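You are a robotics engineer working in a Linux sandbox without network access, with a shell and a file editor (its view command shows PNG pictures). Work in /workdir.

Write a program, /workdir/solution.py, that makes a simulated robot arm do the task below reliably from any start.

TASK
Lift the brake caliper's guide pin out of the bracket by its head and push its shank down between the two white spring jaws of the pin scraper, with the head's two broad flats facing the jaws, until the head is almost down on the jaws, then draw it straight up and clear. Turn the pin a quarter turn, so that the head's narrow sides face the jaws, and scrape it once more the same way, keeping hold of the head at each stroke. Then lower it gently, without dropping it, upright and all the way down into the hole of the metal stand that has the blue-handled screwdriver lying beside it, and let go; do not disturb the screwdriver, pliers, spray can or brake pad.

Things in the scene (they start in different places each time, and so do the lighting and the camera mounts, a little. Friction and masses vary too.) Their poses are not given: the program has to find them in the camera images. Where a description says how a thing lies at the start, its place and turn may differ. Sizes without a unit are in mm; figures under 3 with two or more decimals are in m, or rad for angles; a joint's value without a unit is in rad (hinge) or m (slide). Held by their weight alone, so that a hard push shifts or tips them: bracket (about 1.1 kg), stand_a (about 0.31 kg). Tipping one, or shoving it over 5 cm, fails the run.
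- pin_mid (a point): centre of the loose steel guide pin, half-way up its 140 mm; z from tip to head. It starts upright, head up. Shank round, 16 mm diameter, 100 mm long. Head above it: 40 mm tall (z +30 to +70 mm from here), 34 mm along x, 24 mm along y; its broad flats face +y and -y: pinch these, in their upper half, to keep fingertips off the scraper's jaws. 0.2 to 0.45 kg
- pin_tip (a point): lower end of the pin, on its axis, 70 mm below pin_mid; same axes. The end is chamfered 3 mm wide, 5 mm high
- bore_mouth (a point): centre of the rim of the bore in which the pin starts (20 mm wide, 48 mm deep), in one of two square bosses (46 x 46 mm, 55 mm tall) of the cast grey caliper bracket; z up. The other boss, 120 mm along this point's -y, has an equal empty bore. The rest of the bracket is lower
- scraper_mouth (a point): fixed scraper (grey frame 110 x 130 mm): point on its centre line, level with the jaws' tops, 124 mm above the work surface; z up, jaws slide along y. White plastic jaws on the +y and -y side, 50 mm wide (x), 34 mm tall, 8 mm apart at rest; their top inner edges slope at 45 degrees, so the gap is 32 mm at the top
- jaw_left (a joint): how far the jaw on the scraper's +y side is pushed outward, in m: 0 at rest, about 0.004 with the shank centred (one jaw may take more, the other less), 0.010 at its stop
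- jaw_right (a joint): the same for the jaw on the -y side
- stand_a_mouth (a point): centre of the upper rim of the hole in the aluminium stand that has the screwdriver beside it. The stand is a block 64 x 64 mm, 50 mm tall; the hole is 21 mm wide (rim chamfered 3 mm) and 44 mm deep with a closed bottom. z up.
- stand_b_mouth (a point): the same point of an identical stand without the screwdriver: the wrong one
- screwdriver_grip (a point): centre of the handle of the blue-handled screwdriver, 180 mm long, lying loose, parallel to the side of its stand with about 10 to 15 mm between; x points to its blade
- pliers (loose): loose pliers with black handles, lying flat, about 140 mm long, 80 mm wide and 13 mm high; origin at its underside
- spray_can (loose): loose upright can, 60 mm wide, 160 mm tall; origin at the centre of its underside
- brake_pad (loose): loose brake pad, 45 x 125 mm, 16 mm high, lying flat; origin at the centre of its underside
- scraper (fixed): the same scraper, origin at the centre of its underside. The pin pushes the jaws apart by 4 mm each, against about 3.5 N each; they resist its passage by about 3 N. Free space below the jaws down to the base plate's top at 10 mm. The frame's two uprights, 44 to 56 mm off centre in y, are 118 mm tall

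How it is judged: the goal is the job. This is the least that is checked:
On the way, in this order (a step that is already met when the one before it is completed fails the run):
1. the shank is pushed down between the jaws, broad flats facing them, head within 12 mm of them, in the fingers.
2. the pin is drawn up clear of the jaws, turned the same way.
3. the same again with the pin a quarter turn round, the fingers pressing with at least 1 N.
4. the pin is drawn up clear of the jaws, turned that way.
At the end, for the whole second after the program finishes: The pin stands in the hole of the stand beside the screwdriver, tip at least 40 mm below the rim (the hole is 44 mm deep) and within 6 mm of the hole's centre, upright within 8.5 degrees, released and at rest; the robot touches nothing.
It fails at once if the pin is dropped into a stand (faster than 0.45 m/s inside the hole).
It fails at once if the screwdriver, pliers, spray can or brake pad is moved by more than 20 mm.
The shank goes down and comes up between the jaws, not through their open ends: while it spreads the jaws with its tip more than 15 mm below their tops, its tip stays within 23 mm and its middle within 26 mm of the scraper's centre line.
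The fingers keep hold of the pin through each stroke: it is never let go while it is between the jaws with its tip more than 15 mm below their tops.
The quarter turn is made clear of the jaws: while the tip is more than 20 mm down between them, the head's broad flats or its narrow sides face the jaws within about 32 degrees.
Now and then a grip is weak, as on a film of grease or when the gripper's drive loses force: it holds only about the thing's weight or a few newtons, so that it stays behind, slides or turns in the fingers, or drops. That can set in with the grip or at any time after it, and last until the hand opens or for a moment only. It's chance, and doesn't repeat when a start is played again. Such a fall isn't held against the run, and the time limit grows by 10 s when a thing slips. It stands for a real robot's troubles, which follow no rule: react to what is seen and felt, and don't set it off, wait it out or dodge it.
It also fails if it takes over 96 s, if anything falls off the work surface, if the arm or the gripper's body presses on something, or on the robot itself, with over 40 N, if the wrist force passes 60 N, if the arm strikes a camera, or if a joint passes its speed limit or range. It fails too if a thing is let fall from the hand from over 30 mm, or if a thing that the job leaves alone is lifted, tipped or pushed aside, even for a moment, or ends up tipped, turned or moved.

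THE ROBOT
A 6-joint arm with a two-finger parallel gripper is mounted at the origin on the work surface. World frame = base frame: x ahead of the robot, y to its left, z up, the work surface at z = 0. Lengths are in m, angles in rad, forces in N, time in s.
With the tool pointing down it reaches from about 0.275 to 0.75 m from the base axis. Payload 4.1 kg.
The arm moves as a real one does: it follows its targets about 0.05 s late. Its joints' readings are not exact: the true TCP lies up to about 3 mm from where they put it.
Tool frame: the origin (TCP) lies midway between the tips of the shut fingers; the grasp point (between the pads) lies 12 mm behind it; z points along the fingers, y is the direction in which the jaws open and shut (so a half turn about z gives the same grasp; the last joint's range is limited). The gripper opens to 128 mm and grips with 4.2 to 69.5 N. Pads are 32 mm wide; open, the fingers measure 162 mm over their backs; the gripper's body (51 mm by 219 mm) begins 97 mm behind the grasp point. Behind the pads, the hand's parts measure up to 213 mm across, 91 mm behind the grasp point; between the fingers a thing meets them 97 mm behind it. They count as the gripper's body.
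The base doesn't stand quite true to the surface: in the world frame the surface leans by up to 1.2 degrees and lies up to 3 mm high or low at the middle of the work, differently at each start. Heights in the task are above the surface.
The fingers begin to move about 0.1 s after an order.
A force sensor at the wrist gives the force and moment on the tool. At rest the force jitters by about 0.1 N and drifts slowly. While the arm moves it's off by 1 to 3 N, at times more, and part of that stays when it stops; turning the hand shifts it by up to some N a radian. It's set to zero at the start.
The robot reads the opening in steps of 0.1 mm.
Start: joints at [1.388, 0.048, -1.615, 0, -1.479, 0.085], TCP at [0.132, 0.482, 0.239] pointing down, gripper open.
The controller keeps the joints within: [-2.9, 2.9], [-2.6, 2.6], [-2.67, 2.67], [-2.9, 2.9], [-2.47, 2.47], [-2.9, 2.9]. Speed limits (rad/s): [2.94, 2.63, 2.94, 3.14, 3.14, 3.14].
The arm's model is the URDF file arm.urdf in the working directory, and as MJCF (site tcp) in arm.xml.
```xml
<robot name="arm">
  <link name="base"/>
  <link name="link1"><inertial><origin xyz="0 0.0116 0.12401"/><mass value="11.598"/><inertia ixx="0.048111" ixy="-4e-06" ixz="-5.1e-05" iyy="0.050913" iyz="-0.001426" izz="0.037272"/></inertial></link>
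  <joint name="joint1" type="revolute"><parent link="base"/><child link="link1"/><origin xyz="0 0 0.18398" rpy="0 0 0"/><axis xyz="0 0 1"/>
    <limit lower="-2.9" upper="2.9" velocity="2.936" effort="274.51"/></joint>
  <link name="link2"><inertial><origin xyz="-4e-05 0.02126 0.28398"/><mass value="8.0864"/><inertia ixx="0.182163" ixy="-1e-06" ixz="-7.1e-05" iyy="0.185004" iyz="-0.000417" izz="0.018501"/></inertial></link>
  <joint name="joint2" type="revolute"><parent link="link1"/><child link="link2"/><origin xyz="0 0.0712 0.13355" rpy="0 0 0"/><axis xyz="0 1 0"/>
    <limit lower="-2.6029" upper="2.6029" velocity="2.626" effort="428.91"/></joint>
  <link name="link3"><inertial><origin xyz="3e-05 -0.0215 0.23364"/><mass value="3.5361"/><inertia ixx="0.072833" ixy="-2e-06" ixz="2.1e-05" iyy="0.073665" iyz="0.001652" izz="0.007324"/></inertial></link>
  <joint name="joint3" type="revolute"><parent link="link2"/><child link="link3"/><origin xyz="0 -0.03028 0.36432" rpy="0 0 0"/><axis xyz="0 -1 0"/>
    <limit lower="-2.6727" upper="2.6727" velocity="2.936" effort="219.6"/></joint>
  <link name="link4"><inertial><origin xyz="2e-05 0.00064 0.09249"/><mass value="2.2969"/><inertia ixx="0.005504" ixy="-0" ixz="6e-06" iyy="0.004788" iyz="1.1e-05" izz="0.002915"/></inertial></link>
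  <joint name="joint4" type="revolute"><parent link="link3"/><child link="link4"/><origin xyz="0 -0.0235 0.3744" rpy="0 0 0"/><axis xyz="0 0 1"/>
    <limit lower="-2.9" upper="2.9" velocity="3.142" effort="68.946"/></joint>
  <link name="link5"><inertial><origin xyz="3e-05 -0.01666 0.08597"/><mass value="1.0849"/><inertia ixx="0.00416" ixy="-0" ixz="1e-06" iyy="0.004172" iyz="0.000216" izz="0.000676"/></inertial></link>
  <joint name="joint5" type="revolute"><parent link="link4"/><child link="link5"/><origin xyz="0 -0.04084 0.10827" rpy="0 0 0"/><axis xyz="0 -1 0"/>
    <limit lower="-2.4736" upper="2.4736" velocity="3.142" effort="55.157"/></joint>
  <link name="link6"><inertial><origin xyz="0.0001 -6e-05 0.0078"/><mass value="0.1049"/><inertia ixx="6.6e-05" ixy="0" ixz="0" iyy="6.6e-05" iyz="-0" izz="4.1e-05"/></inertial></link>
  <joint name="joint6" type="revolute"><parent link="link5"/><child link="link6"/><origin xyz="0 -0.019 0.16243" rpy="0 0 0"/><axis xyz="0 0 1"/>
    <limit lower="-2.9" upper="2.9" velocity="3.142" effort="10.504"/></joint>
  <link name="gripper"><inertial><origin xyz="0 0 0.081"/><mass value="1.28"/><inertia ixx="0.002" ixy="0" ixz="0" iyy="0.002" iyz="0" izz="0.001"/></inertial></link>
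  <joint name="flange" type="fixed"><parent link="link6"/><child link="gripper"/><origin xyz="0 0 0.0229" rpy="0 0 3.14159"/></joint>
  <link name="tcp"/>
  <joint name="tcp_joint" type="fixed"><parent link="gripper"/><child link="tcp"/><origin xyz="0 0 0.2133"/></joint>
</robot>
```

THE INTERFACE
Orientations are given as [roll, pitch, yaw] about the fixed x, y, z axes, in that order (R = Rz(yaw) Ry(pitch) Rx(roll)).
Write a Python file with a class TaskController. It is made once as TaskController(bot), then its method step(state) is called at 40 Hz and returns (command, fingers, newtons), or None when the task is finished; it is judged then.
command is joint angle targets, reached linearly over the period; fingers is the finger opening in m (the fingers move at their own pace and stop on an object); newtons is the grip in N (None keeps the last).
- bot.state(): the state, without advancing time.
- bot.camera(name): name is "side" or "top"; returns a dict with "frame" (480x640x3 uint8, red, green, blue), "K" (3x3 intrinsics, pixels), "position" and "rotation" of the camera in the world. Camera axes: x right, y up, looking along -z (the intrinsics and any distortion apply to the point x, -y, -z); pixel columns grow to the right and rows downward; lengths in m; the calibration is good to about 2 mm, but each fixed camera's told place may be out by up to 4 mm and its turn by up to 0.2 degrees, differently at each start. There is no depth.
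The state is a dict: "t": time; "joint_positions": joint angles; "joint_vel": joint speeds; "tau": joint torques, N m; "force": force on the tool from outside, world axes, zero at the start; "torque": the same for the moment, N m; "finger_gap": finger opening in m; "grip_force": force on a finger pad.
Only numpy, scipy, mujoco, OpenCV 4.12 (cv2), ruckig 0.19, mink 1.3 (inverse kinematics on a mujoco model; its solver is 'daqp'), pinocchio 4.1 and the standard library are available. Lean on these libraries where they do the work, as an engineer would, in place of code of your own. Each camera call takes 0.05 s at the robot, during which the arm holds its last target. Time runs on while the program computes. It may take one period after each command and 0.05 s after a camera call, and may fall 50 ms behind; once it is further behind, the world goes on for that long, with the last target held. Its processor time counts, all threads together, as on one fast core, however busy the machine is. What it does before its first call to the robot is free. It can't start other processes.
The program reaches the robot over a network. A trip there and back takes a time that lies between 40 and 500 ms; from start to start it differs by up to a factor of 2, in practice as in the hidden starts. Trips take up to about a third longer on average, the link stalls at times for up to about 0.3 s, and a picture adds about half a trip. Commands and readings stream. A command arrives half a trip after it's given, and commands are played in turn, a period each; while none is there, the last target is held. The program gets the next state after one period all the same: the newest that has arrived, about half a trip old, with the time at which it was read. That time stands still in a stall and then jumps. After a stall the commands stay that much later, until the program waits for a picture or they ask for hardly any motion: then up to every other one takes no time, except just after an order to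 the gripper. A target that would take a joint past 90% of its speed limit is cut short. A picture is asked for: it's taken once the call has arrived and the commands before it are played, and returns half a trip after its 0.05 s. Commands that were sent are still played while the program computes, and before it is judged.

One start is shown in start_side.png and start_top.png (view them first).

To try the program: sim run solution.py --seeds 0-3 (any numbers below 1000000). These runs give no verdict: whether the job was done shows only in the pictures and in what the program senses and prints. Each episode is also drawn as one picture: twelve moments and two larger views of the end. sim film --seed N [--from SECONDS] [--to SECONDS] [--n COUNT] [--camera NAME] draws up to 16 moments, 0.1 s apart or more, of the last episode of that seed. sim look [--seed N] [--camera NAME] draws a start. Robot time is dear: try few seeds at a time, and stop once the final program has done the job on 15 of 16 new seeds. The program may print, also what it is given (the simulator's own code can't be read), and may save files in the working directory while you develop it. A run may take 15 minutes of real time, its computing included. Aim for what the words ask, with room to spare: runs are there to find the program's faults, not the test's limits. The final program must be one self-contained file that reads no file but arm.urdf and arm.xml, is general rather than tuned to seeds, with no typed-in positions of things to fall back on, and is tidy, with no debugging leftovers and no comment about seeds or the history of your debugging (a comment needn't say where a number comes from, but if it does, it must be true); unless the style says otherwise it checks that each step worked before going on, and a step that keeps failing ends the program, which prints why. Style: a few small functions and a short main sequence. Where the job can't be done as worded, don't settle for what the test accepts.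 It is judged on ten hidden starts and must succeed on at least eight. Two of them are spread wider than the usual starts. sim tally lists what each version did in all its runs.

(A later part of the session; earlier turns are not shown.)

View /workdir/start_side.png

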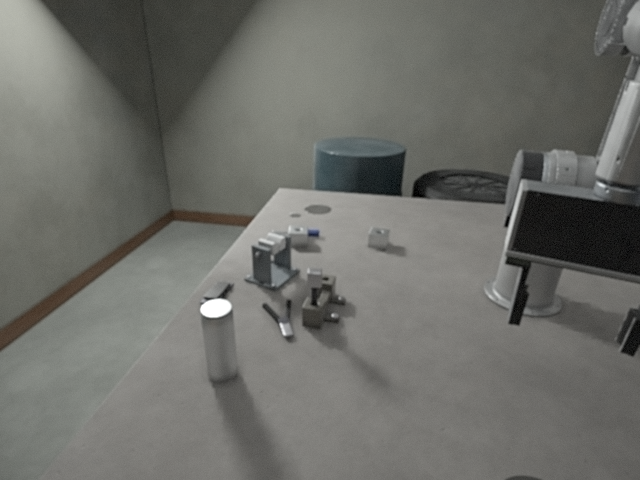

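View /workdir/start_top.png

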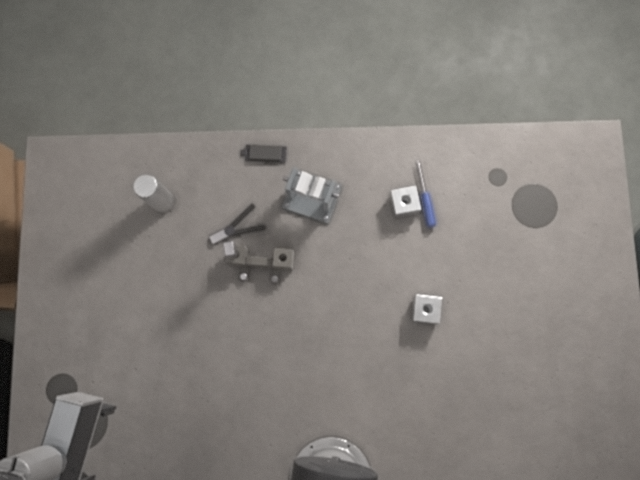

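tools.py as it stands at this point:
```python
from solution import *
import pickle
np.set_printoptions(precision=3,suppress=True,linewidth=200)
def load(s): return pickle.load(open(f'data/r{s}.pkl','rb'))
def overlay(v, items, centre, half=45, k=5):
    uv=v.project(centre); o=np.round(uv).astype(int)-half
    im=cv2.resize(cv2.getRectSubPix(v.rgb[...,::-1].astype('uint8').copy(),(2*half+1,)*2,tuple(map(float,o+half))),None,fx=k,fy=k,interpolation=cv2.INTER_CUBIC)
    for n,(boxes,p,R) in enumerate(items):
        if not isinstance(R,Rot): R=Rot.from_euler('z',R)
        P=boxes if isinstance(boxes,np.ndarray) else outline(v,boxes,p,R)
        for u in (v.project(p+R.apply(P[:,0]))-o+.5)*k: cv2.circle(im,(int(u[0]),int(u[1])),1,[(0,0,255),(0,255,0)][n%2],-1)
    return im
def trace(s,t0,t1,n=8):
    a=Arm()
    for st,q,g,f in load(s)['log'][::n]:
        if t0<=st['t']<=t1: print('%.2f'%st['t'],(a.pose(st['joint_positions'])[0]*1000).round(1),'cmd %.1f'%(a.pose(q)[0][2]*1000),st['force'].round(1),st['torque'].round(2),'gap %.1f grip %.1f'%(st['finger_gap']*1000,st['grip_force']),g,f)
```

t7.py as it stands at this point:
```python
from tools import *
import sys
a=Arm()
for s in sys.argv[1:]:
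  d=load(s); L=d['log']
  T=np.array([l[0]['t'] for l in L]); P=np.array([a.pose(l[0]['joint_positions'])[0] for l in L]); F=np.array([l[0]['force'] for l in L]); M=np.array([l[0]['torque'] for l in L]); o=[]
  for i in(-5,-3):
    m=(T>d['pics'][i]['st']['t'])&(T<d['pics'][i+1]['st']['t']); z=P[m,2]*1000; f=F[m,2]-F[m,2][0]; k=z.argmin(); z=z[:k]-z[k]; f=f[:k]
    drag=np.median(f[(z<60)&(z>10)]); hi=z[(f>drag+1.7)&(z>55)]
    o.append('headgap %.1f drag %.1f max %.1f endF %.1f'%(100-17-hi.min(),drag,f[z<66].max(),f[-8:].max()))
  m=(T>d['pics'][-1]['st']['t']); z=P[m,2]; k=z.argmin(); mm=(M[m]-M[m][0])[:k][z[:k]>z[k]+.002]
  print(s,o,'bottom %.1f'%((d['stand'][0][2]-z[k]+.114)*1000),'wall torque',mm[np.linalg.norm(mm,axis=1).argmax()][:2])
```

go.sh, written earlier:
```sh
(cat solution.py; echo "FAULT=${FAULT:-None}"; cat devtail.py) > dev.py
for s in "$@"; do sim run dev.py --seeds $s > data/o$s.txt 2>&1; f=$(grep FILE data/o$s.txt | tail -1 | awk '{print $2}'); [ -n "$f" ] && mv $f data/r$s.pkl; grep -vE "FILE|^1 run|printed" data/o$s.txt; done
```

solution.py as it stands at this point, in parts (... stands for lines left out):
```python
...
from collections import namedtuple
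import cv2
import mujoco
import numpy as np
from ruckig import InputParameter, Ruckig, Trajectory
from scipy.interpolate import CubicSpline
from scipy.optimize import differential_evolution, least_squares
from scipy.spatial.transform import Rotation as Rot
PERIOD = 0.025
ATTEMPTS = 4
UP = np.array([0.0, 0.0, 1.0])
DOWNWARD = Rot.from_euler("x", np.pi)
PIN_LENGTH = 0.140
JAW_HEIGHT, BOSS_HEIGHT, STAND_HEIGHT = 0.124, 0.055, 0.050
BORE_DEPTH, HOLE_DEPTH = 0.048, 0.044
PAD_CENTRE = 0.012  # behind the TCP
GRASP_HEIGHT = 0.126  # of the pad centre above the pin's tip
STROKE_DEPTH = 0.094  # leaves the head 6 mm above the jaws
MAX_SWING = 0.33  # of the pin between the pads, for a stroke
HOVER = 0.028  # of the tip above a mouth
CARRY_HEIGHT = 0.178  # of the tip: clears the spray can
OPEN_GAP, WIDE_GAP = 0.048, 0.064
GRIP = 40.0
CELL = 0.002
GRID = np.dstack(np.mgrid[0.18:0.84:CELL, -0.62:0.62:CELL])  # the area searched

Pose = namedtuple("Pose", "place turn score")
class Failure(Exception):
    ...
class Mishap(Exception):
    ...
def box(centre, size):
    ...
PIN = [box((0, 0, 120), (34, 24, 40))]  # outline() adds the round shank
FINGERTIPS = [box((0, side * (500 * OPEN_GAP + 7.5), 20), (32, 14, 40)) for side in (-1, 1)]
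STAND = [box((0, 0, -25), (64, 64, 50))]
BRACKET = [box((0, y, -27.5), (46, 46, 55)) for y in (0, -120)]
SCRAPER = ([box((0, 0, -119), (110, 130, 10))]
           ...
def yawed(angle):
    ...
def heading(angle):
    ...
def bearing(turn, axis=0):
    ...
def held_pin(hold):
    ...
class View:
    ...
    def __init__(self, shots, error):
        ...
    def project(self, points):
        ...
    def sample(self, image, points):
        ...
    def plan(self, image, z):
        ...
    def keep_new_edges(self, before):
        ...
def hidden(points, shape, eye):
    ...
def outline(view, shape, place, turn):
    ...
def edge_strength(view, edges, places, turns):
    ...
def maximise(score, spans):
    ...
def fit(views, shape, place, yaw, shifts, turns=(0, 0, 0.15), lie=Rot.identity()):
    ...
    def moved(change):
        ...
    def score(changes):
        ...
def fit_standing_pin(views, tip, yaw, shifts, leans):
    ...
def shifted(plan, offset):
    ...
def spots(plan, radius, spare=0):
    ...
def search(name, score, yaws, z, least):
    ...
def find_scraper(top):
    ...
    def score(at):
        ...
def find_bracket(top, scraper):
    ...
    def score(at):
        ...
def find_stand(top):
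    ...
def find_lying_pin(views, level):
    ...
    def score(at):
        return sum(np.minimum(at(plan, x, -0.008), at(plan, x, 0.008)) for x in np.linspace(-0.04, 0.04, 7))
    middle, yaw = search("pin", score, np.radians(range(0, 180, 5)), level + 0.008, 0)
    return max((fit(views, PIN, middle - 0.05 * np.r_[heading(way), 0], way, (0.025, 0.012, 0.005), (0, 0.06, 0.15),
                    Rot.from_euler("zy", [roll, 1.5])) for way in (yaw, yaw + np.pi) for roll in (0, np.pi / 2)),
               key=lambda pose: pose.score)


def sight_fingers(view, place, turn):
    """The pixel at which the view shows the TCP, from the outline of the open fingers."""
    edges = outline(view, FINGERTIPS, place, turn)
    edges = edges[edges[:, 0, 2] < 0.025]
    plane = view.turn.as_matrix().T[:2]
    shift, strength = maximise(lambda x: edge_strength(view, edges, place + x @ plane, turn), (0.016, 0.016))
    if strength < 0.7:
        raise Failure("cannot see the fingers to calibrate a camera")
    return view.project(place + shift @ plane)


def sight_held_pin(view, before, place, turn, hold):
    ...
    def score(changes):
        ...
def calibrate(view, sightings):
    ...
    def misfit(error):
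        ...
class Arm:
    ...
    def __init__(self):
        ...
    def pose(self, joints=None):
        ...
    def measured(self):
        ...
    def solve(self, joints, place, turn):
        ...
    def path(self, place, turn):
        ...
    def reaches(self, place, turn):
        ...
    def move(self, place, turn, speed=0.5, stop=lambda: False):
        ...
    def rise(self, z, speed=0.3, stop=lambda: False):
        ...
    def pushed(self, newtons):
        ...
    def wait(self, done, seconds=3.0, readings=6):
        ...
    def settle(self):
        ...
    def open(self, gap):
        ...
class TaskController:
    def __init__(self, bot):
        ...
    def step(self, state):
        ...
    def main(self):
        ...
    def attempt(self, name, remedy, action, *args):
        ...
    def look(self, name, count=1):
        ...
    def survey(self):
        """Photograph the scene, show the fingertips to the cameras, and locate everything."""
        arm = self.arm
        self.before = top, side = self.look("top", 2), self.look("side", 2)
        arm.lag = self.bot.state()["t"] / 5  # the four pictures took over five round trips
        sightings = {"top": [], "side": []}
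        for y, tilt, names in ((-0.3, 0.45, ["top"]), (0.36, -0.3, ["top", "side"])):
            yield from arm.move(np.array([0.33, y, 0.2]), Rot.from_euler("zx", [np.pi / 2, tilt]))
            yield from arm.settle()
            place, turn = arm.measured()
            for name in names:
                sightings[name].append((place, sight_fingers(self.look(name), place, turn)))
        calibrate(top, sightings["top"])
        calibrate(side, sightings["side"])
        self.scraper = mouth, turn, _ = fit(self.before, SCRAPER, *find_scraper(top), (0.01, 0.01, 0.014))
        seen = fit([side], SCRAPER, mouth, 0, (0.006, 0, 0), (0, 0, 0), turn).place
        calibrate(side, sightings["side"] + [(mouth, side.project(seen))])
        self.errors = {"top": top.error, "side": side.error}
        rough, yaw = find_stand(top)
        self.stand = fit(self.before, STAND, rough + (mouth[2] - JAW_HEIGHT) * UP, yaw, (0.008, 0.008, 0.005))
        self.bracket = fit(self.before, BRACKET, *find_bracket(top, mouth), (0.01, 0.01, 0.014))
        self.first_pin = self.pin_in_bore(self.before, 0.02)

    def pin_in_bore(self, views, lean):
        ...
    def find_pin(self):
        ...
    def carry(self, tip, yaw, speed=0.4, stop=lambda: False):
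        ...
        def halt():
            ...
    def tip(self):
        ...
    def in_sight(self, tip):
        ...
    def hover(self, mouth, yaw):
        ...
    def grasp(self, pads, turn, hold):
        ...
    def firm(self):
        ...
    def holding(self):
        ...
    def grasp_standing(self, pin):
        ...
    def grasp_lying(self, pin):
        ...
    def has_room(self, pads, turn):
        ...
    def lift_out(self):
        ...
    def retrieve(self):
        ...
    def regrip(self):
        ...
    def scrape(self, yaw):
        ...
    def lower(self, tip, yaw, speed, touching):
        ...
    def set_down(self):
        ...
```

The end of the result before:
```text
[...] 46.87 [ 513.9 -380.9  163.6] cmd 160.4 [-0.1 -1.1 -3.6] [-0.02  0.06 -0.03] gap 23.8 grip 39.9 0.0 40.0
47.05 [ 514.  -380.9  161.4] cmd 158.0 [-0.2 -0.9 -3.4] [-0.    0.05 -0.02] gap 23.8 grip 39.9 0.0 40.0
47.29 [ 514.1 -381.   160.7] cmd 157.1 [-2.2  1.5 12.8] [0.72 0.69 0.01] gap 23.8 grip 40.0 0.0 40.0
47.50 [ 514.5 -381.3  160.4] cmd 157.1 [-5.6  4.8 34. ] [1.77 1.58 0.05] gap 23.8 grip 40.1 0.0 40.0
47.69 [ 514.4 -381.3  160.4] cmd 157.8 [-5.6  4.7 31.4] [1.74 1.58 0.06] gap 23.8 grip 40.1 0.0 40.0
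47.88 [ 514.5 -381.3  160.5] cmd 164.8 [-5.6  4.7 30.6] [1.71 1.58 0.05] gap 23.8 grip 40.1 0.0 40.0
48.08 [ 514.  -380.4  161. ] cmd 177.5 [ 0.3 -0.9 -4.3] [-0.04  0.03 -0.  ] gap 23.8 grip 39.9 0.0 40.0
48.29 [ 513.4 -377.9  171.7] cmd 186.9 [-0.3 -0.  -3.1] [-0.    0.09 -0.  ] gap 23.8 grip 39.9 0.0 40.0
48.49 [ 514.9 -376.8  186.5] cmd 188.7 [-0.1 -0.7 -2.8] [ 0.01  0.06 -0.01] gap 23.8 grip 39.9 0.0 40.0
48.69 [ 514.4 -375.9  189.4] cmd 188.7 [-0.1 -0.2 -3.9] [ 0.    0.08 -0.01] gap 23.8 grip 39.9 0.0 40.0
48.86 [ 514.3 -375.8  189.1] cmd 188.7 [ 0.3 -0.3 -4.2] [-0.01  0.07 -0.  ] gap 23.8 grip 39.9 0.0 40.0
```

```bash
cd /workdir; python3 - <<'E'
from tools import *
a=Arm(); ims=[]
for s in (111,164,11,15,16,17,18,19,20,21,22,23,6,7,8):
  d=load(s); V=[View(p['shots'],d['errors'][p['name']]) for p in d['pics']]; L=d['log']
  T=np.array([l[0]['t'] for l in L]); P=np.array([a.pose(l[0]['joint_positions'])[0] for l in L]); M=np.array([l[0]['torque'] for l in L]); p,R,_=d['scraper']; o=[]
  for i in(5,7):
    m=(T>d['pics'][i]['st']['t'])&(T<d['pics'][i+1]['st']['t']); k=m&(P[:,2]<p[2]+.07)&(P[:,2]>p[2]+.035)
    o+=[R.inv().apply(P[k]-p)[:,1].mean()*1000,R.inv().apply(M[k]-M[m][0])[:,0].mean()]
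  m=(T>d['pics'][-1]['st']['t']); z=P[m,2]; k=z.argmin(); mm=(M[m]-M[m][0])[:k][z[:k]>z[k]+.002]
  v0=View(d['pics'][4]['shots'],np.zeros(6)); q=a.pose(d['pics'][4]['st']['joint_positions']); calibrate(v0,[(q[0],sight_fingers(v0,*q))])
  print(s,'yaw %.2f'%bearing(R),np.array(o),'top-only',(fit([V[0]],SCRAPER,p,bearing(R),(.006,.006,0)).place-p)[:2]*1000,'tie px',(V[1].project(p)-v0.project(p)),'wall',mm[np.linalg.norm(mm,axis=1).argmax()][:2])
  if s in(111,21,17): ims.append(np.vstack([overlay(v,[(SCRAPER,p,R)],p-.05*UP,36,7) for v in V[:2]]))
cv2.imwrite('v.png',np.hstack(ims))
E
```

View /workdir/v.png

```text
111 yaw 0.19 [ 0.126  0.651 -2.655  1.533] top-only [4.704 0.782] tie px [-0.063 -0.005] wall [-0.002  0.058]
164 yaw 0.28 [0.062 0.159 0.015 0.629] top-only [0.335 0.187] tie px [0.012 0.001] wall [0.119 0.247]
11 yaw 0.01 [-0.062  0.109 -0.02   0.283] top-only [0.795 0.096] tie px [0.204 0.015] wall [-0.026  0.021]
15 yaw 0.26 [-0.031  0.295  0.224  0.596] top-only [-2.247 -0.628] tie px [-0.04  -0.005] wall [-0.294 -0.012]
16 yaw 0.17 [0.048 0.437 0.252 0.45 ] top-only [-4.938 -0.78 ] tie px [-0.026 -0.001] wall [ 0.038 -0.026]
17 yaw 0.09 [-0.023 -0.472 -1.61   0.198] top-only [-2.515 -0.242] tie px [0.101 0.008] wall [-0.023  0.045]
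18 yaw 0.18 [-0.045 -0.348  0.094  0.029] top-only [-3.404 -0.728] tie px [0.019 0.001] wall [-0.446  0.026]
19 yaw -0.04 [ 0.024 -0.515  0.28   0.084] top-only [0.404 0.034] tie px [0.018 0.002] wall [-0.43  -0.136]
20 yaw -0.16 [ 0.131  0.34  -0.233 -0.218] top-only [-0.537  0.002] tie px [-0.184 -0.009] wall [-0.16   0.008]
21 yaw 0.13 [ 0.01   0.111 -2.43   0.485] top-only [4.29 0.39] tie px [0.136 0.014] wall [-0.022 -0.047]
22 yaw -0.35 [-0.059  0.112 -0.668  0.557] top-only [1.276 0.209] tie px [0.306 0.028] wall [-0.005  0.069]
23 yaw -0.11 [0.07  0.28  0.135 0.185] top-only [-0.67   0.196] tie px [-0.14  -0.011] wall [0.02  0.043]
6 yaw 0.31 [ 0.064  0.185 -0.294  0.143] top-only [3.625 1.152] tie px [0.127 0.015] wall [-0.011 -0.051]
7 yaw -0.17 [-0.062 -0.739  0.139  0.223] top-only [-0.789 -0.185] tie px [-0.343 -0.02 ] wall [ 0.256 -0.038]
8 yaw -0.18 [-0.01   0.14   0.567 -0.186] top-only [-0.266  0.117] tie px [-0.054 -0.039] wall [-0.016  0.137]
```

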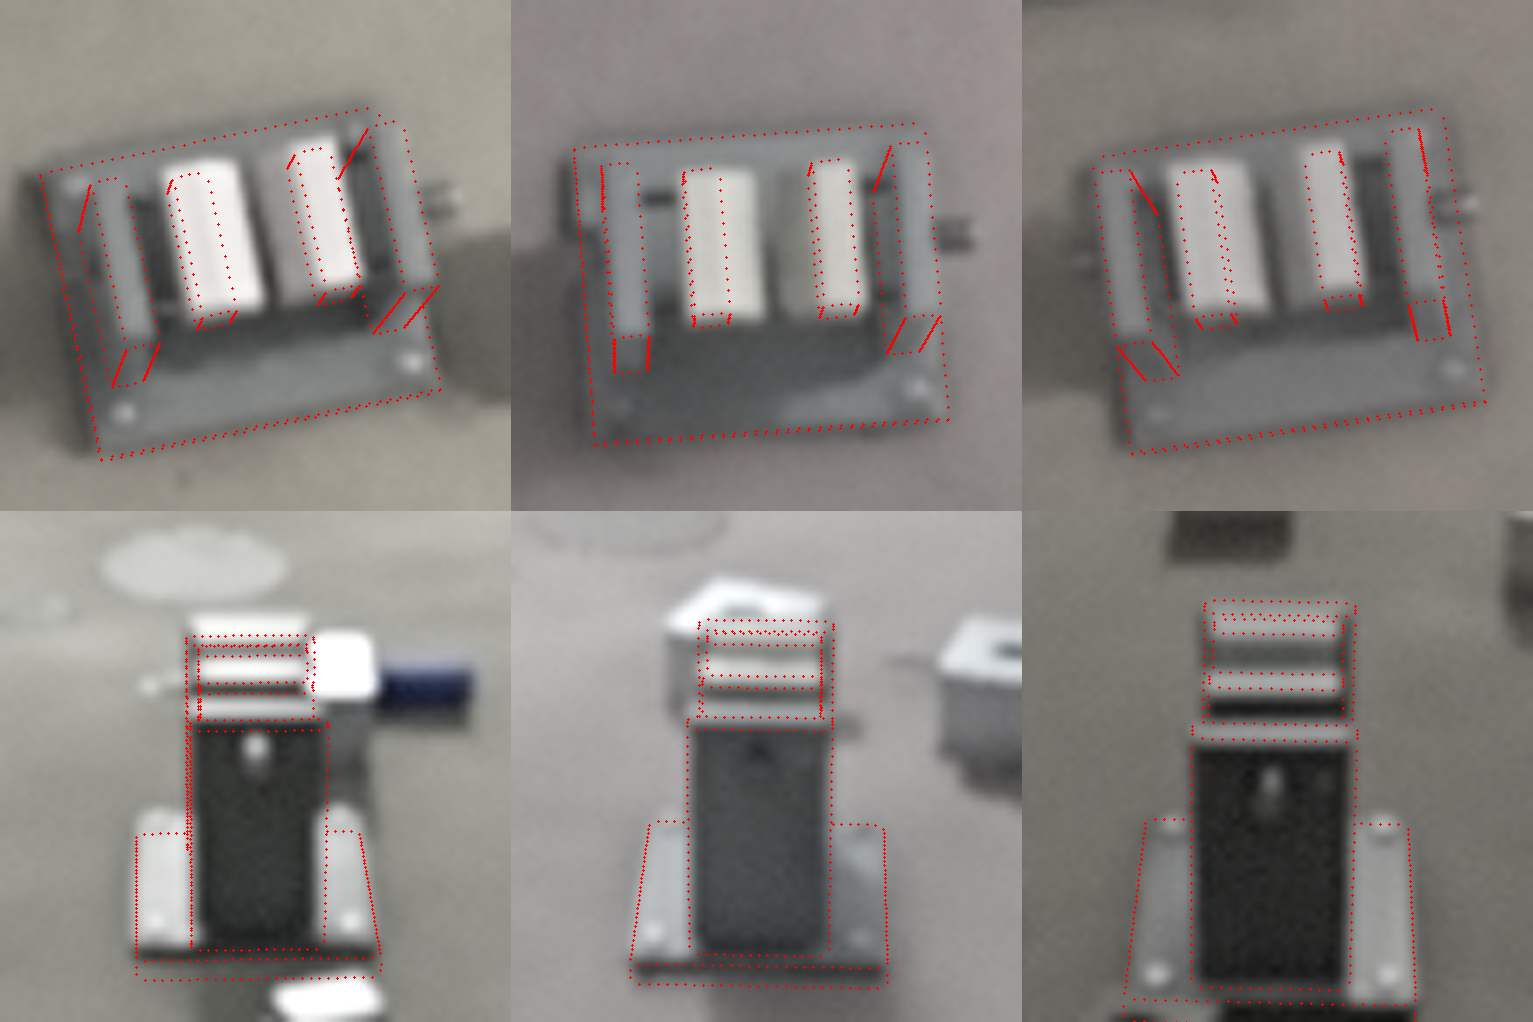

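```bash
cd /workdir; cat > t8.py <<'E'
from tools import *
a=Arm(); E=[]
for s in (0,1,2,3,4,5,111,164,11,15,16,17,18,19,20,21,22,23,6,7,8,9,10,14,24):
  d=load(s); V=[View(p['shots'],d['errors'][p['name']]) for p in d['pics']]; L=d['log']; top,side=V[:2]
  q=a.pose(d['pics'][4]['st']['joint_positions']); V[4].error=np.zeros(6); calibrate(side,[(q[0],sight_fingers(V[4],*q))])
  T=np.array([l[0]['t'] for l in L]); P=np.array([a.pose(l[0]['joint_positions'])[0] for l in L]); F=np.array([l[0]['force'][2] for l in L])
  m=(T>d['pics'][5]['st']['t'])&(T<d['pics'][6]['st']['t']); z=P[m,2]; f=F[m]; k=z.argmin(); z0=z[k]; z=z[:k]; f=f[:k]
  truth=z[(f>np.median(f[(z<z0+.06)&(z>z0+.01)])+1.7)&(z>z0+.055)].min()-.113+.017
  r,y=find_scraper(top); t=fit([top],SCRAPER,r,y,(.01,.01,0)); p,R,_=t
  ray=(top.place-p)/(top.place-p)[2]; e=outline(side,SCRAPER,p,R); o=[]
  bright=R.apply(np.array([(x,yy,zz) for x in(-18,-9,0,9,18) for yy,zz in((22,0),(-22,0),(50,-6),(-50,-6))])/1000)
  dark=R.apply(np.array([(x,yy,zz) for x in(-22,-14,14,22) for yy,zz in((56,-11),(56,-108),(65,-119))])/1000)
  for lam in(0,.3,.6,1.2):
    def sc(x):
        pl=p+x@[[1,0,0],ray]
        return edge_strength(side,e,pl,R)+lam*(side.sample(side.grey,pl[:,None]+bright).mean(1)-side.sample(side.grey,pl[:,None]+dark).mean(1))
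    x,_=maximise(sc,(.009,.014)); o.append(p[2]+x[1]-truth)
  zs=np.linspace(-.014,.014,15); prof=edge_strength(side,e,p+np.c_[zs*0+x[0],zs+truth-p[2]]@[[1,0,0],ray],R)
  print(s,'truth %.1f old %.1f'%(truth*1000,(d['scraper'][0][2]-truth)*1000),(np.array(o)*1000).round(1),'dx %.1f'%(x[0]*1000),prof.round(2)[2:-2])
E
python3 t8.py
```

```text
0 truth 124.5 old -2.4 [-2.2 -2.5 -2.9 -3.2] dx -5.0 [1.12 1.17 1.17 1.26 1.29 1.21 1.15 1.11 1.1  1.08 0.97]
1 truth 119.5 old -0.7 [-0.9 -0.8 -0.8 -0.8] dx 1.0 [1.05 1.06 1.07 1.05 1.11 1.12 1.02 0.92 0.85 0.86 0.83]
2 truth 119.7 old 0.7 [1.4 1.1 0.7 0.5] dx 3.8 [1.08 1.06 1.07 1.15 1.14 1.19 1.21 1.12 1.08 1.07 1.12]
3 truth 121.4 old 1.1 [0.9 0.6 0.4 0.3] dx 3.0 [1.08 1.07 1.08 1.13 1.08 1.14 1.14 0.98 0.94 0.94 0.92]
4 truth 123.1 old -1.6 [-1.5 -1.8 -1.9 -1.8] dx -1.2 [0.92 0.98 1.01 1.   1.07 1.03 0.88 0.88 0.88 0.87 0.8 ]
5 truth 117.6 old -0.1 [-0.3 -0.4 -0.4 -0.4] dx -1.0 [1.05 1.05 1.1  1.09 1.09 1.14 1.07 0.95 0.96 0.95 0.93]
111 truth 125.5 old -11.9 [-11.4  -3.4  -3.3  -3.5] dx -3.0 [1.34 1.38 1.37 1.36 1.34 1.28 1.27 1.25 1.27 1.19 1.08]
164 truth 123.2 old -3.9 [-4.1  0.7  0.7  0.4] dx -0.4 [1.05 1.02 1.06 1.09 1.04 1.07 1.07 0.95 0.88 0.88 0.88]
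11 truth 120.1 old -2.2 [-2.1 -2.3 -2.4 -2.6] dx -2.1 [0.92 0.98 0.97 0.95 1.   0.94 0.83 0.83 0.83 0.81 0.74]
15 truth 120.8 old -0.6 [-1.1 -1.2 -1.3 -1.6] dx 2.5 [1.1  1.09 1.11 1.13 1.22 1.21 1.05 0.93 0.92 0.92 0.84]
16 truth 124.0 old -2.1 [-2.4 -2.7 -2.7 -2.8] dx 4.8 [0.98 1.01 0.97 1.06 1.11 1.01 0.86 0.79 0.85 0.82 0.69]
17 truth 123.2 old -4.9 [-5.  -1.1 -1.  -1.2] dx 2.7 [1.05 1.   1.08 1.08 1.06 1.08 1.   0.93 0.93 0.98 0.96]
18 truth 123.4 old -2.0 [-2.1 -2.5 -2.6 -2.6] dx 3.1 [1.01 1.05 1.04 1.03 1.08 1.02 0.87 0.86 0.87 0.86 0.76]
19 truth 120.7 old 0.4 [ 0.4  0.2  0.1 -0.1] dx -0.8 [1.26 1.22 1.27 1.31 1.29 1.41 1.36 1.19 1.27 1.27 1.25]
20 truth 125.9 old -0.5 [-0.5 -0.9 -1.  -1.3] dx 1.3 [1.02 1.05 1.08 1.06 1.08 1.1  0.99 0.92 0.93 0.9  0.85]
21 truth 121.3 old 0.4 [0.8 0.7 0.6 0.5] dx -4.9 [1.28 1.25 1.31 1.3  1.27 1.35 1.33 1.12 1.13 1.1  1.11]
22 truth 119.1 old -1.2 [-1.4 -1.4 -1.5 -1.5] dx -3.2 [0.78 0.82 0.84 0.88 0.96 0.94 0.82 0.78 0.78 0.77 0.73]
23 truth 122.9 old -0.2 [ 0.1 -0.3 -0.2 -0.5] dx 2.0 [1.1  1.13 1.18 1.16 1.2  1.27 1.19 1.06 1.09 1.13 1.09]
6 truth 124.8 old -3.9 [-3.7  1.2  1.1  1.1] dx -3.0 [1.06 1.07 1.06 1.12 1.1  1.09 1.11 1.01 0.91 0.91 0.9 ]
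7 truth 124.2 old 0.9 [1.1 1.  1.  1. ] dx 2.5 [0.99 1.02 0.99 1.02 1.03 1.16 1.18 1.05 1.03 1.03 1.04]
8 truth 122.3 old -6.6 [-6.3 -0.9 -1.  -1.3] dx 1.0 [1.07 1.1  1.16 1.07 1.1  1.14 1.02 0.97 0.96 0.97 0.91]
9 truth 123.0 old -6.9 [-7.1 -2.5 -2.9 -3.4] dx -3.0 [0.98 1.05 1.03 1.01 1.03 0.95 0.9  0.92 0.92 0.88 0.83]
10 truth 125.3 old -2.6 [-2.6 -2.6 -2.7 -2.9] dx -1.4 [0.77 0.79 0.82 0.94 0.97 0.87 0.77 0.79 0.81 0.77 0.67]
14 truth 122.3 old -1.2 [-1.1 -1.1 -1.1 -1.2] dx 1.8 [1.   1.03 1.05 1.06 1.2  1.18 1.01 0.9  0.87 0.87 0.81]
24 truth 123.2 old -0.4 [-0.3 -0.5 -0.6 -0.9] dx 2.0 [1.14 1.09 1.19 1.2  1.27 1.32 1.21 1.14 1.22 1.23 1.18]
```

```bash
cd /workdir; python3 - <<'E'
s=open('solution.py').read()
def sub(a,b,new):
    global s
    i=s.index(a); j=s.index(b,i); s=s[:i]+new+s[j:]
s=s.replace('''def sight_fingers(''','''def fit_scraper(top, side):
    """The scraper's Pose, placed from above with its height from the side, and its mouth's pixel in the side view."""
    mouth, turn, strength = fit([top], SCRAPER, *find_scraper(top), (0.01, 0.01, 0))
    axes = np.array([(1, 0, 0), (top.place - mouth) / (top.place - mouth)[2]])
    edges = outline(side, SCRAPER, mouth, turn)
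    # From the side its edges repeat like stripes; light top faces and dark fronts tell the stripes apart.
    tops, fronts = (turn.apply([(x, y, z) for x in (-18, -10, 10, 18) for y, z in lines]) / 1000 for lines in (
        [(22, 0), (-22, 0), (50, -6), (-50, -6)], [(56, -11), (56, -108), (65, -119)]))

    def score(changes):
        places = mouth + changes @ axes
        light, dark = (side.sample(side.grey, places[:, None] + faces).mean(1) for faces in (tops, fronts))
        return edge_strength(side, edges, places, turn) + 0.7 * (light - dark)
    change, _ = maximise(score, (0.011, 0.014))
    return Pose(mouth + change[1] * axes[1], turn, strength), side.project(mouth + change @ axes)


def sight_fingers(''')
sub("        self.scraper = mouth, turn","        self.errors = {\"top\": top",'''        self.scraper, pixel = fit_scraper(top, side)
        mouth = self.scraper.place
        calibrate(side, sightings["side"] + [(mouth, pixel)])
''')
s=s.replace("HOVER = 0.028","HOVER = 0.030")
open('solution.py','w').write(s)
E
python3 - <<'E'
from tools import *
a=Arm(); E=[]
for s in (0,1,2,3,4,5,111,164,147,11,15,16,17,18,19,20,21,22,23,6,7,8,9,10,14,24):
  d=load(s); V=[View(p['shots'],d['errors'][p['name']]) for p in d['pics']]; top,side=V[:2]
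  q=a.pose(d['pics'][4]['st']['joint_positions']); V[4].error=np.zeros(6); S=[(q[0],sight_fingers(V[4],*q))]; calibrate(side,S)
  sc,px=fit_scraper(top,side); r,y=find_stand(top); r[2]=d['stand'][0][2]; t=fit([top],STAND,r,y,(.008,.008,0)); o=[]
  for k in(0,1):
    if k: calibrate(side,S+[(sc.place,px)])
    o.append(fit([side],STAND,t.place,0,(.009,0,.005),(0,0,0),t.turn).place[0]-t.place[0])
  E.append(o)
print((np.array(E).T*1000).round(1))
E
bash go.sh 147 111; python3 t7.py 147 111
```

```text
[[-2.8  0.3  0.1 -0.8 -2.8  0.8 -1.2 -5.5 -3.4 -3.   0.4  1.8 -0.3 -0.7 -2.  -1.1 -2.1 -2.2 -1.4  2.   1.7 -3.2 -1.3 -1.9 -3.1 -0.2]
 [-1.3 -0.4 -2.4 -3.  -2.4  1.6  1.  -5.3 -1.3 -1.4 -1.8 -2.1 -1.5 -3.2 -1.8 -2.9  2.  -0.2 -2.8  4.5 -0.1 -3.3  1.3 -1.  -4.5 -2.5]]
seed 147: ran (52.73 s, 1.1 s of it while the program computed)
  peaks (forces smoothed over 0.04 s; joint_speed as a share of its limit): {'wrist_N': 12.69, 'joint_speed': 0.52}
    [ 0.451 -0.067  0.12  -0.298  1.069] [ 0.499 -0.381  0.046  0.173  1.257] [ 0.637  0.31   0.054 -0.165  0.84 ] [0.639 0.31  0.005 0.044 1.012]
    hold 20.9 [  0.1  -3.2 -35.1]
    hold 26.4 [  0.2  -3.2 -35.2]
    hold 28.8 [  0.2  -4.5 -35.2]
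    hold 34.7 [  0.2  -4.5 -35.2]
    hold 40.6 [  0.1  -2.1 -22.5]
    Done: the pin is scraped and in its stand
seed 147 drawn, picture: /workdir/pics/film_56_147.png
seed 111: ran (52.48 s, 1.02 s of it while the program computed)
  peaks (forces smoothed over 0.04 s; joint_speed as a share of its limit): {'wrist_N': 18.4, 'joint_speed': 0.52}
    [ 0.572 -0.127  0.122  0.178  0.993] [ 0.565 -0.289  0.052  0.164  1.053] [0.493 0.22  0.051 0.136 1.193] [0.493 0.224 0.005 0.433 1.16 ]
    hold 19.7 [-0.7  0.3  5.7]
    hold 26.6 [-0.7  0.6 -4.3]
    hold 28.6 [-0.7  0.8 -4.3]
    hold 34.6 [-0.7  0.8 -4.3]
    hold 40.6 [-0.9  0.8 -5.9]
    Done: the pin is scraped and in its stand
seed 111 drawn, picture: /workdir/pics/film_57_111.png
147 ['headgap 3.4 drag 1.9 max 2.5 endF 2.1', 'headgap 2.7 drag 2.2 max 2.9 endF 2.3'] bottom 44.6 wall torque [0.025 0.076]
111 ['headgap -1.0 drag 1.6 max 2.3 endF 1.7', 'headgap 0.3 drag 1.9 max 2.8 endF 2.0'] bottom 39.9 wall torque [-0.116 -0.321]
```

```bash
cd /workdir; sed -i 's/0.094  # leaves the head 6 mm/0.093  # leaves the head 7 mm/' solution.py; awk 'length>120' solution.py; grep -n "print\|open(" solution.py; sim run solution.py --seeds 1000-1007 | grep -v printed
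```

```text
407:    def open(self, gap):
431:            print("Done: the pin is scraped and in its stand")
433:            print("Stopped:", why)
453:                print(f"{self.arm.state['t']:.1f} s, {name}: {why}")
608:        yield from arm.open(WIDE_GAP)
670:        yield from arm.open(WIDE_GAP)
seed 1000: ran (50.83 s, 1.19 s of it while the program computed)
  peaks (forces smoothed over 0.04 s; joint_speed as a share of its limit): {'wrist_N': 10.04, 'joint_speed': 0.52}
    Done: the pin is scraped and in its stand
seed 1001: ran (55.33 s, 1.05 s of it while the program computed)
  peaks (forces smoothed over 0.04 s; joint_speed as a share of its limit): {'wrist_N': 24.22, 'joint_speed': 0.58}
    Done: the pin is scraped and in its stand
seed 1002: ran (52.93 s, 1.06 s of it while the program computed)
  peaks (forces smoothed over 0.04 s; joint_speed as a share of its limit): {'wrist_N': 19.69, 'joint_speed': 0.52}
    Done: the pin is scraped and in its stand
seed 1003: ran (63.92 s, 1.51 s of it while the program computed)
  peaks (forces smoothed over 0.04 s; joint_speed as a share of its limit): {'wrist_N': 15.46, 'joint_speed': 0.52}
    13.7 s, lifting the pin: the grip gave way during the lift
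    Done: the pin is scraped and in its stand
seed 1004: ran (52.63 s, 1.18 s of it while the program computed)
  peaks (forces smoothed over 0.04 s; joint_speed as a share of its limit): {'wrist_N': 21.66, 'joint_speed': 0.52}
    Done: the pin is scraped and in its stand
seed 1005: ran (50.77 s, 1.0 s of it while the program computed)
  peaks (forces smoothed over 0.04 s; joint_speed as a share of its limit): {'wrist_N': 13.74, 'joint_speed': 0.52}
    Done: the pin is scraped and in its stand
seed 1006: ran (54.23 s, 1.06 s of it while the program computed)
  peaks (forces smoothed over 0.04 s; joint_speed as a share of its limit): {'wrist_N': 12.34, 'joint_speed': 0.52}
    Done: the pin is scraped and in its stand
seed 1007: ran (53.27 s, 1.23 s of it while the program computed)
  peaks (forces smoothed over 0.04 s; joint_speed as a share of its limit): {'wrist_N': 10.86, 'joint_speed': 0.52}
    Done: the pin is scraped and in its stand
seed 1000 drawn, picture: /workdir/pics/film_65_1000.png
seed 1001 drawn, picture: /workdir/pics/film_65_1001.png
seed 1002 drawn, picture: /workdir/pics/film_65_1002.png
seed 1003 drawn, picture: /workdir/pics/film_65_1003.png
seed 1004 drawn, picture: /workdir/pics/film_65_1004.png
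seed 1005 drawn, picture: /workdir/pics/film_65_1005.png
seed 1006 drawn, picture: /workdir/pics/film_65_1006.png
seed 1007 drawn, picture: /workdir/pics/film_65_1007.png
8 run
```

```bash
cd /workdir; sim run solution.py --seeds 1008-1015 | grep -vE "printed|drawn"; sim tally | tail -2
python3 - <<'E'
import cv2,glob,numpy as np
ims=[]
for s in range(1000,1016):
    im=cv2.resize(cv2.imread(sorted(glob.glob(f'pics/film_*_{s}.png'))[-1])[820:1030,790:1030],None,fx=2,fy=2,interpolation=cv2.INTER_CUBIC)
    cv2.putText(im,str(s),(5,20),0,.7,(0,255,255),2); ims.append(im)
cv2.imwrite('v.png',np.vstack([np.hstack(ims[i*4:i*4+4]) for i in range(4)]))
E
```

View /workdir/v.png

```text
seed 1008: ran (53.13 s, 1.03 s of it while the program computed)
  peaks (forces smoothed over 0.04 s; joint_speed as a share of its limit): {'wrist_N': 13.46, 'joint_speed': 0.52}
    Done: the pin is scraped and in its stand
seed 1009: ran (53.52 s, 1.18 s of it while the program computed)
  peaks (forces smoothed over 0.04 s; joint_speed as a share of its limit): {'wrist_N': 11.99, 'joint_speed': 0.52}
    Done: the pin is scraped and in its stand
seed 1010: ran (53.13 s, 1.12 s of it while the program computed)
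  peaks (forces smoothed over 0.04 s; joint_speed as a share of its limit): {'wrist_N': 15.29, 'joint_speed': 0.52}
    Done: the pin is scraped and in its stand
seed 1011: ran (54.62 s, 1.09 s of it while the program computed)
  peaks (forces smoothed over 0.04 s; joint_speed as a share of its limit): {'wrist_N': 14.35, 'joint_speed': 0.52}
    Done: the pin is scraped and in its stand
seed 1012: ran (52.08 s, 1.07 s of it while the program computed)
  peaks (forces smoothed over 0.04 s; joint_speed as a share of its limit): {'wrist_N': 11.2, 'joint_speed': 0.52}
    Done: the pin is scraped and in its stand
seed 1013: ran (52.23 s, 1.13 s of it while the program computed)
  peaks (forces smoothed over 0.04 s; joint_speed as a share of its limit): {'wrist_N': 11.99, 'joint_speed': 0.52}
    Done: the pin is scraped and in its stand
seed 1014: ran (54.08 s, 1.09 s of it while the program computed)
  peaks (forces smoothed over 0.04 s; joint_speed as a share of its limit): {'wrist_N': 14.3, 'joint_speed': 0.52}
    Done: the pin is scraped and in its stand
seed 1015: ran (55.92 s, 1.1 s of it while the program computed)
  peaks (forces smoothed over 0.04 s; joint_speed as a share of its limit): {'wrist_N': 18.45, 'joint_speed': 0.52}
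    Done: the pin is scraped and in its stand
8 run
version 19, dev.py: 2 runs, on seeds 111,147; peak wrist force 18 N, highest fall 0 mm, largest shift of a thing to be left alone 2 mm
version 20, solution.py as it stands: 16 runs, on seeds 1000-1015; peak wrist force 24 N, highest fall 0 mm, largest shift of a thing to be left alone 0 mm
```

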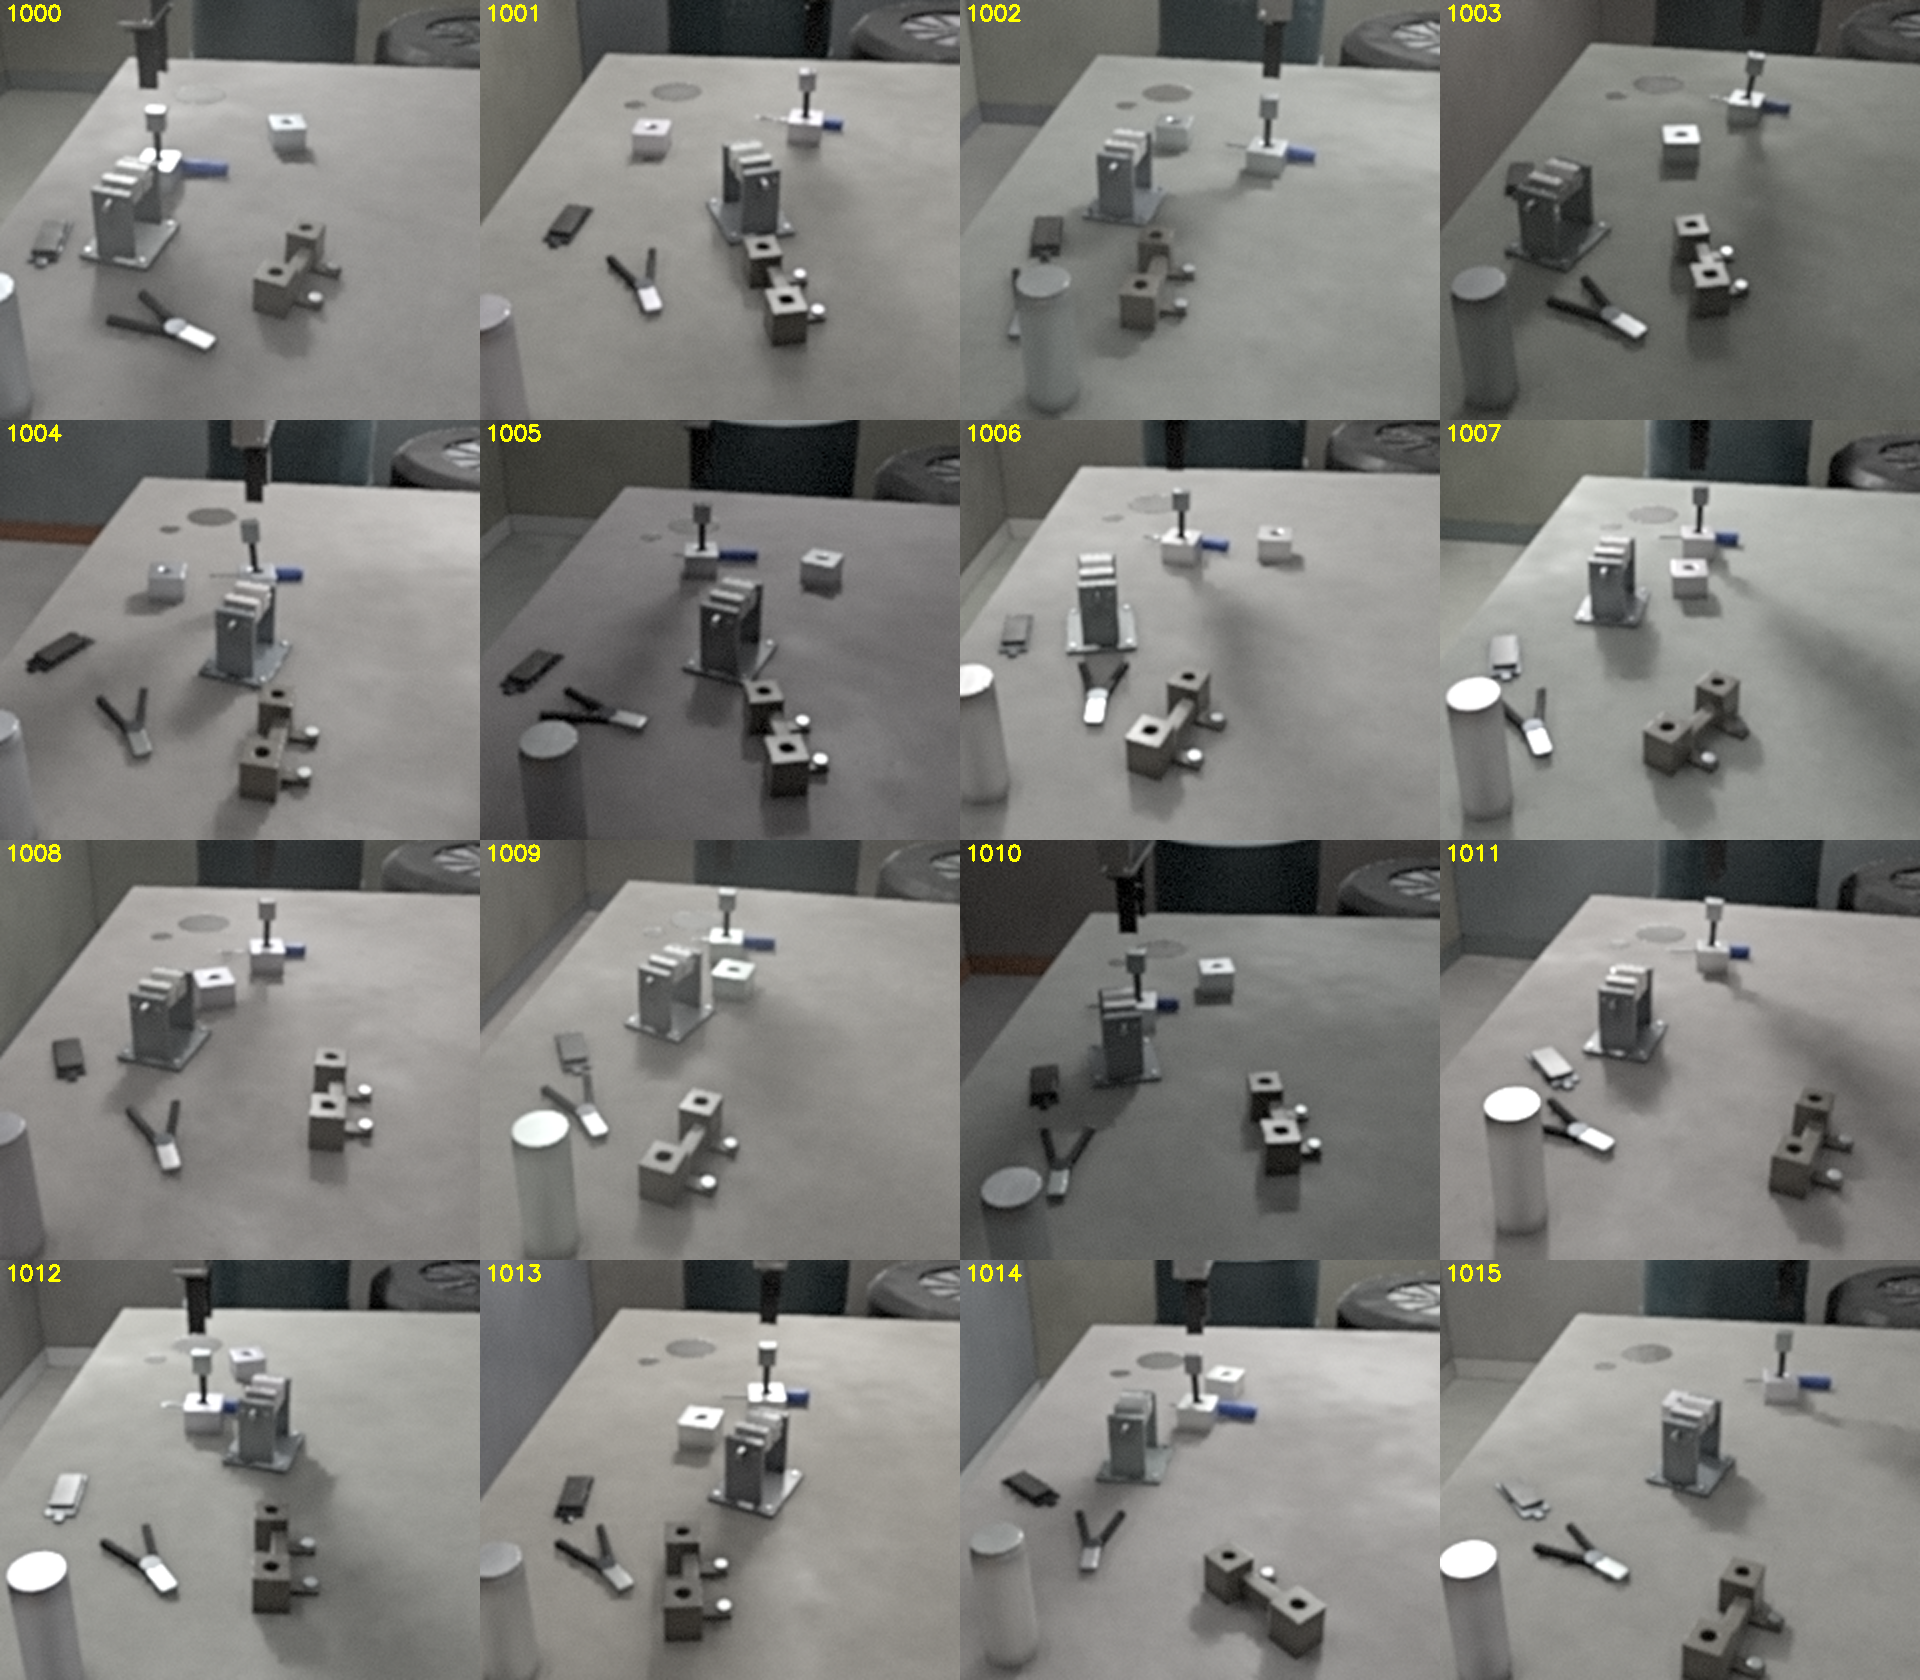

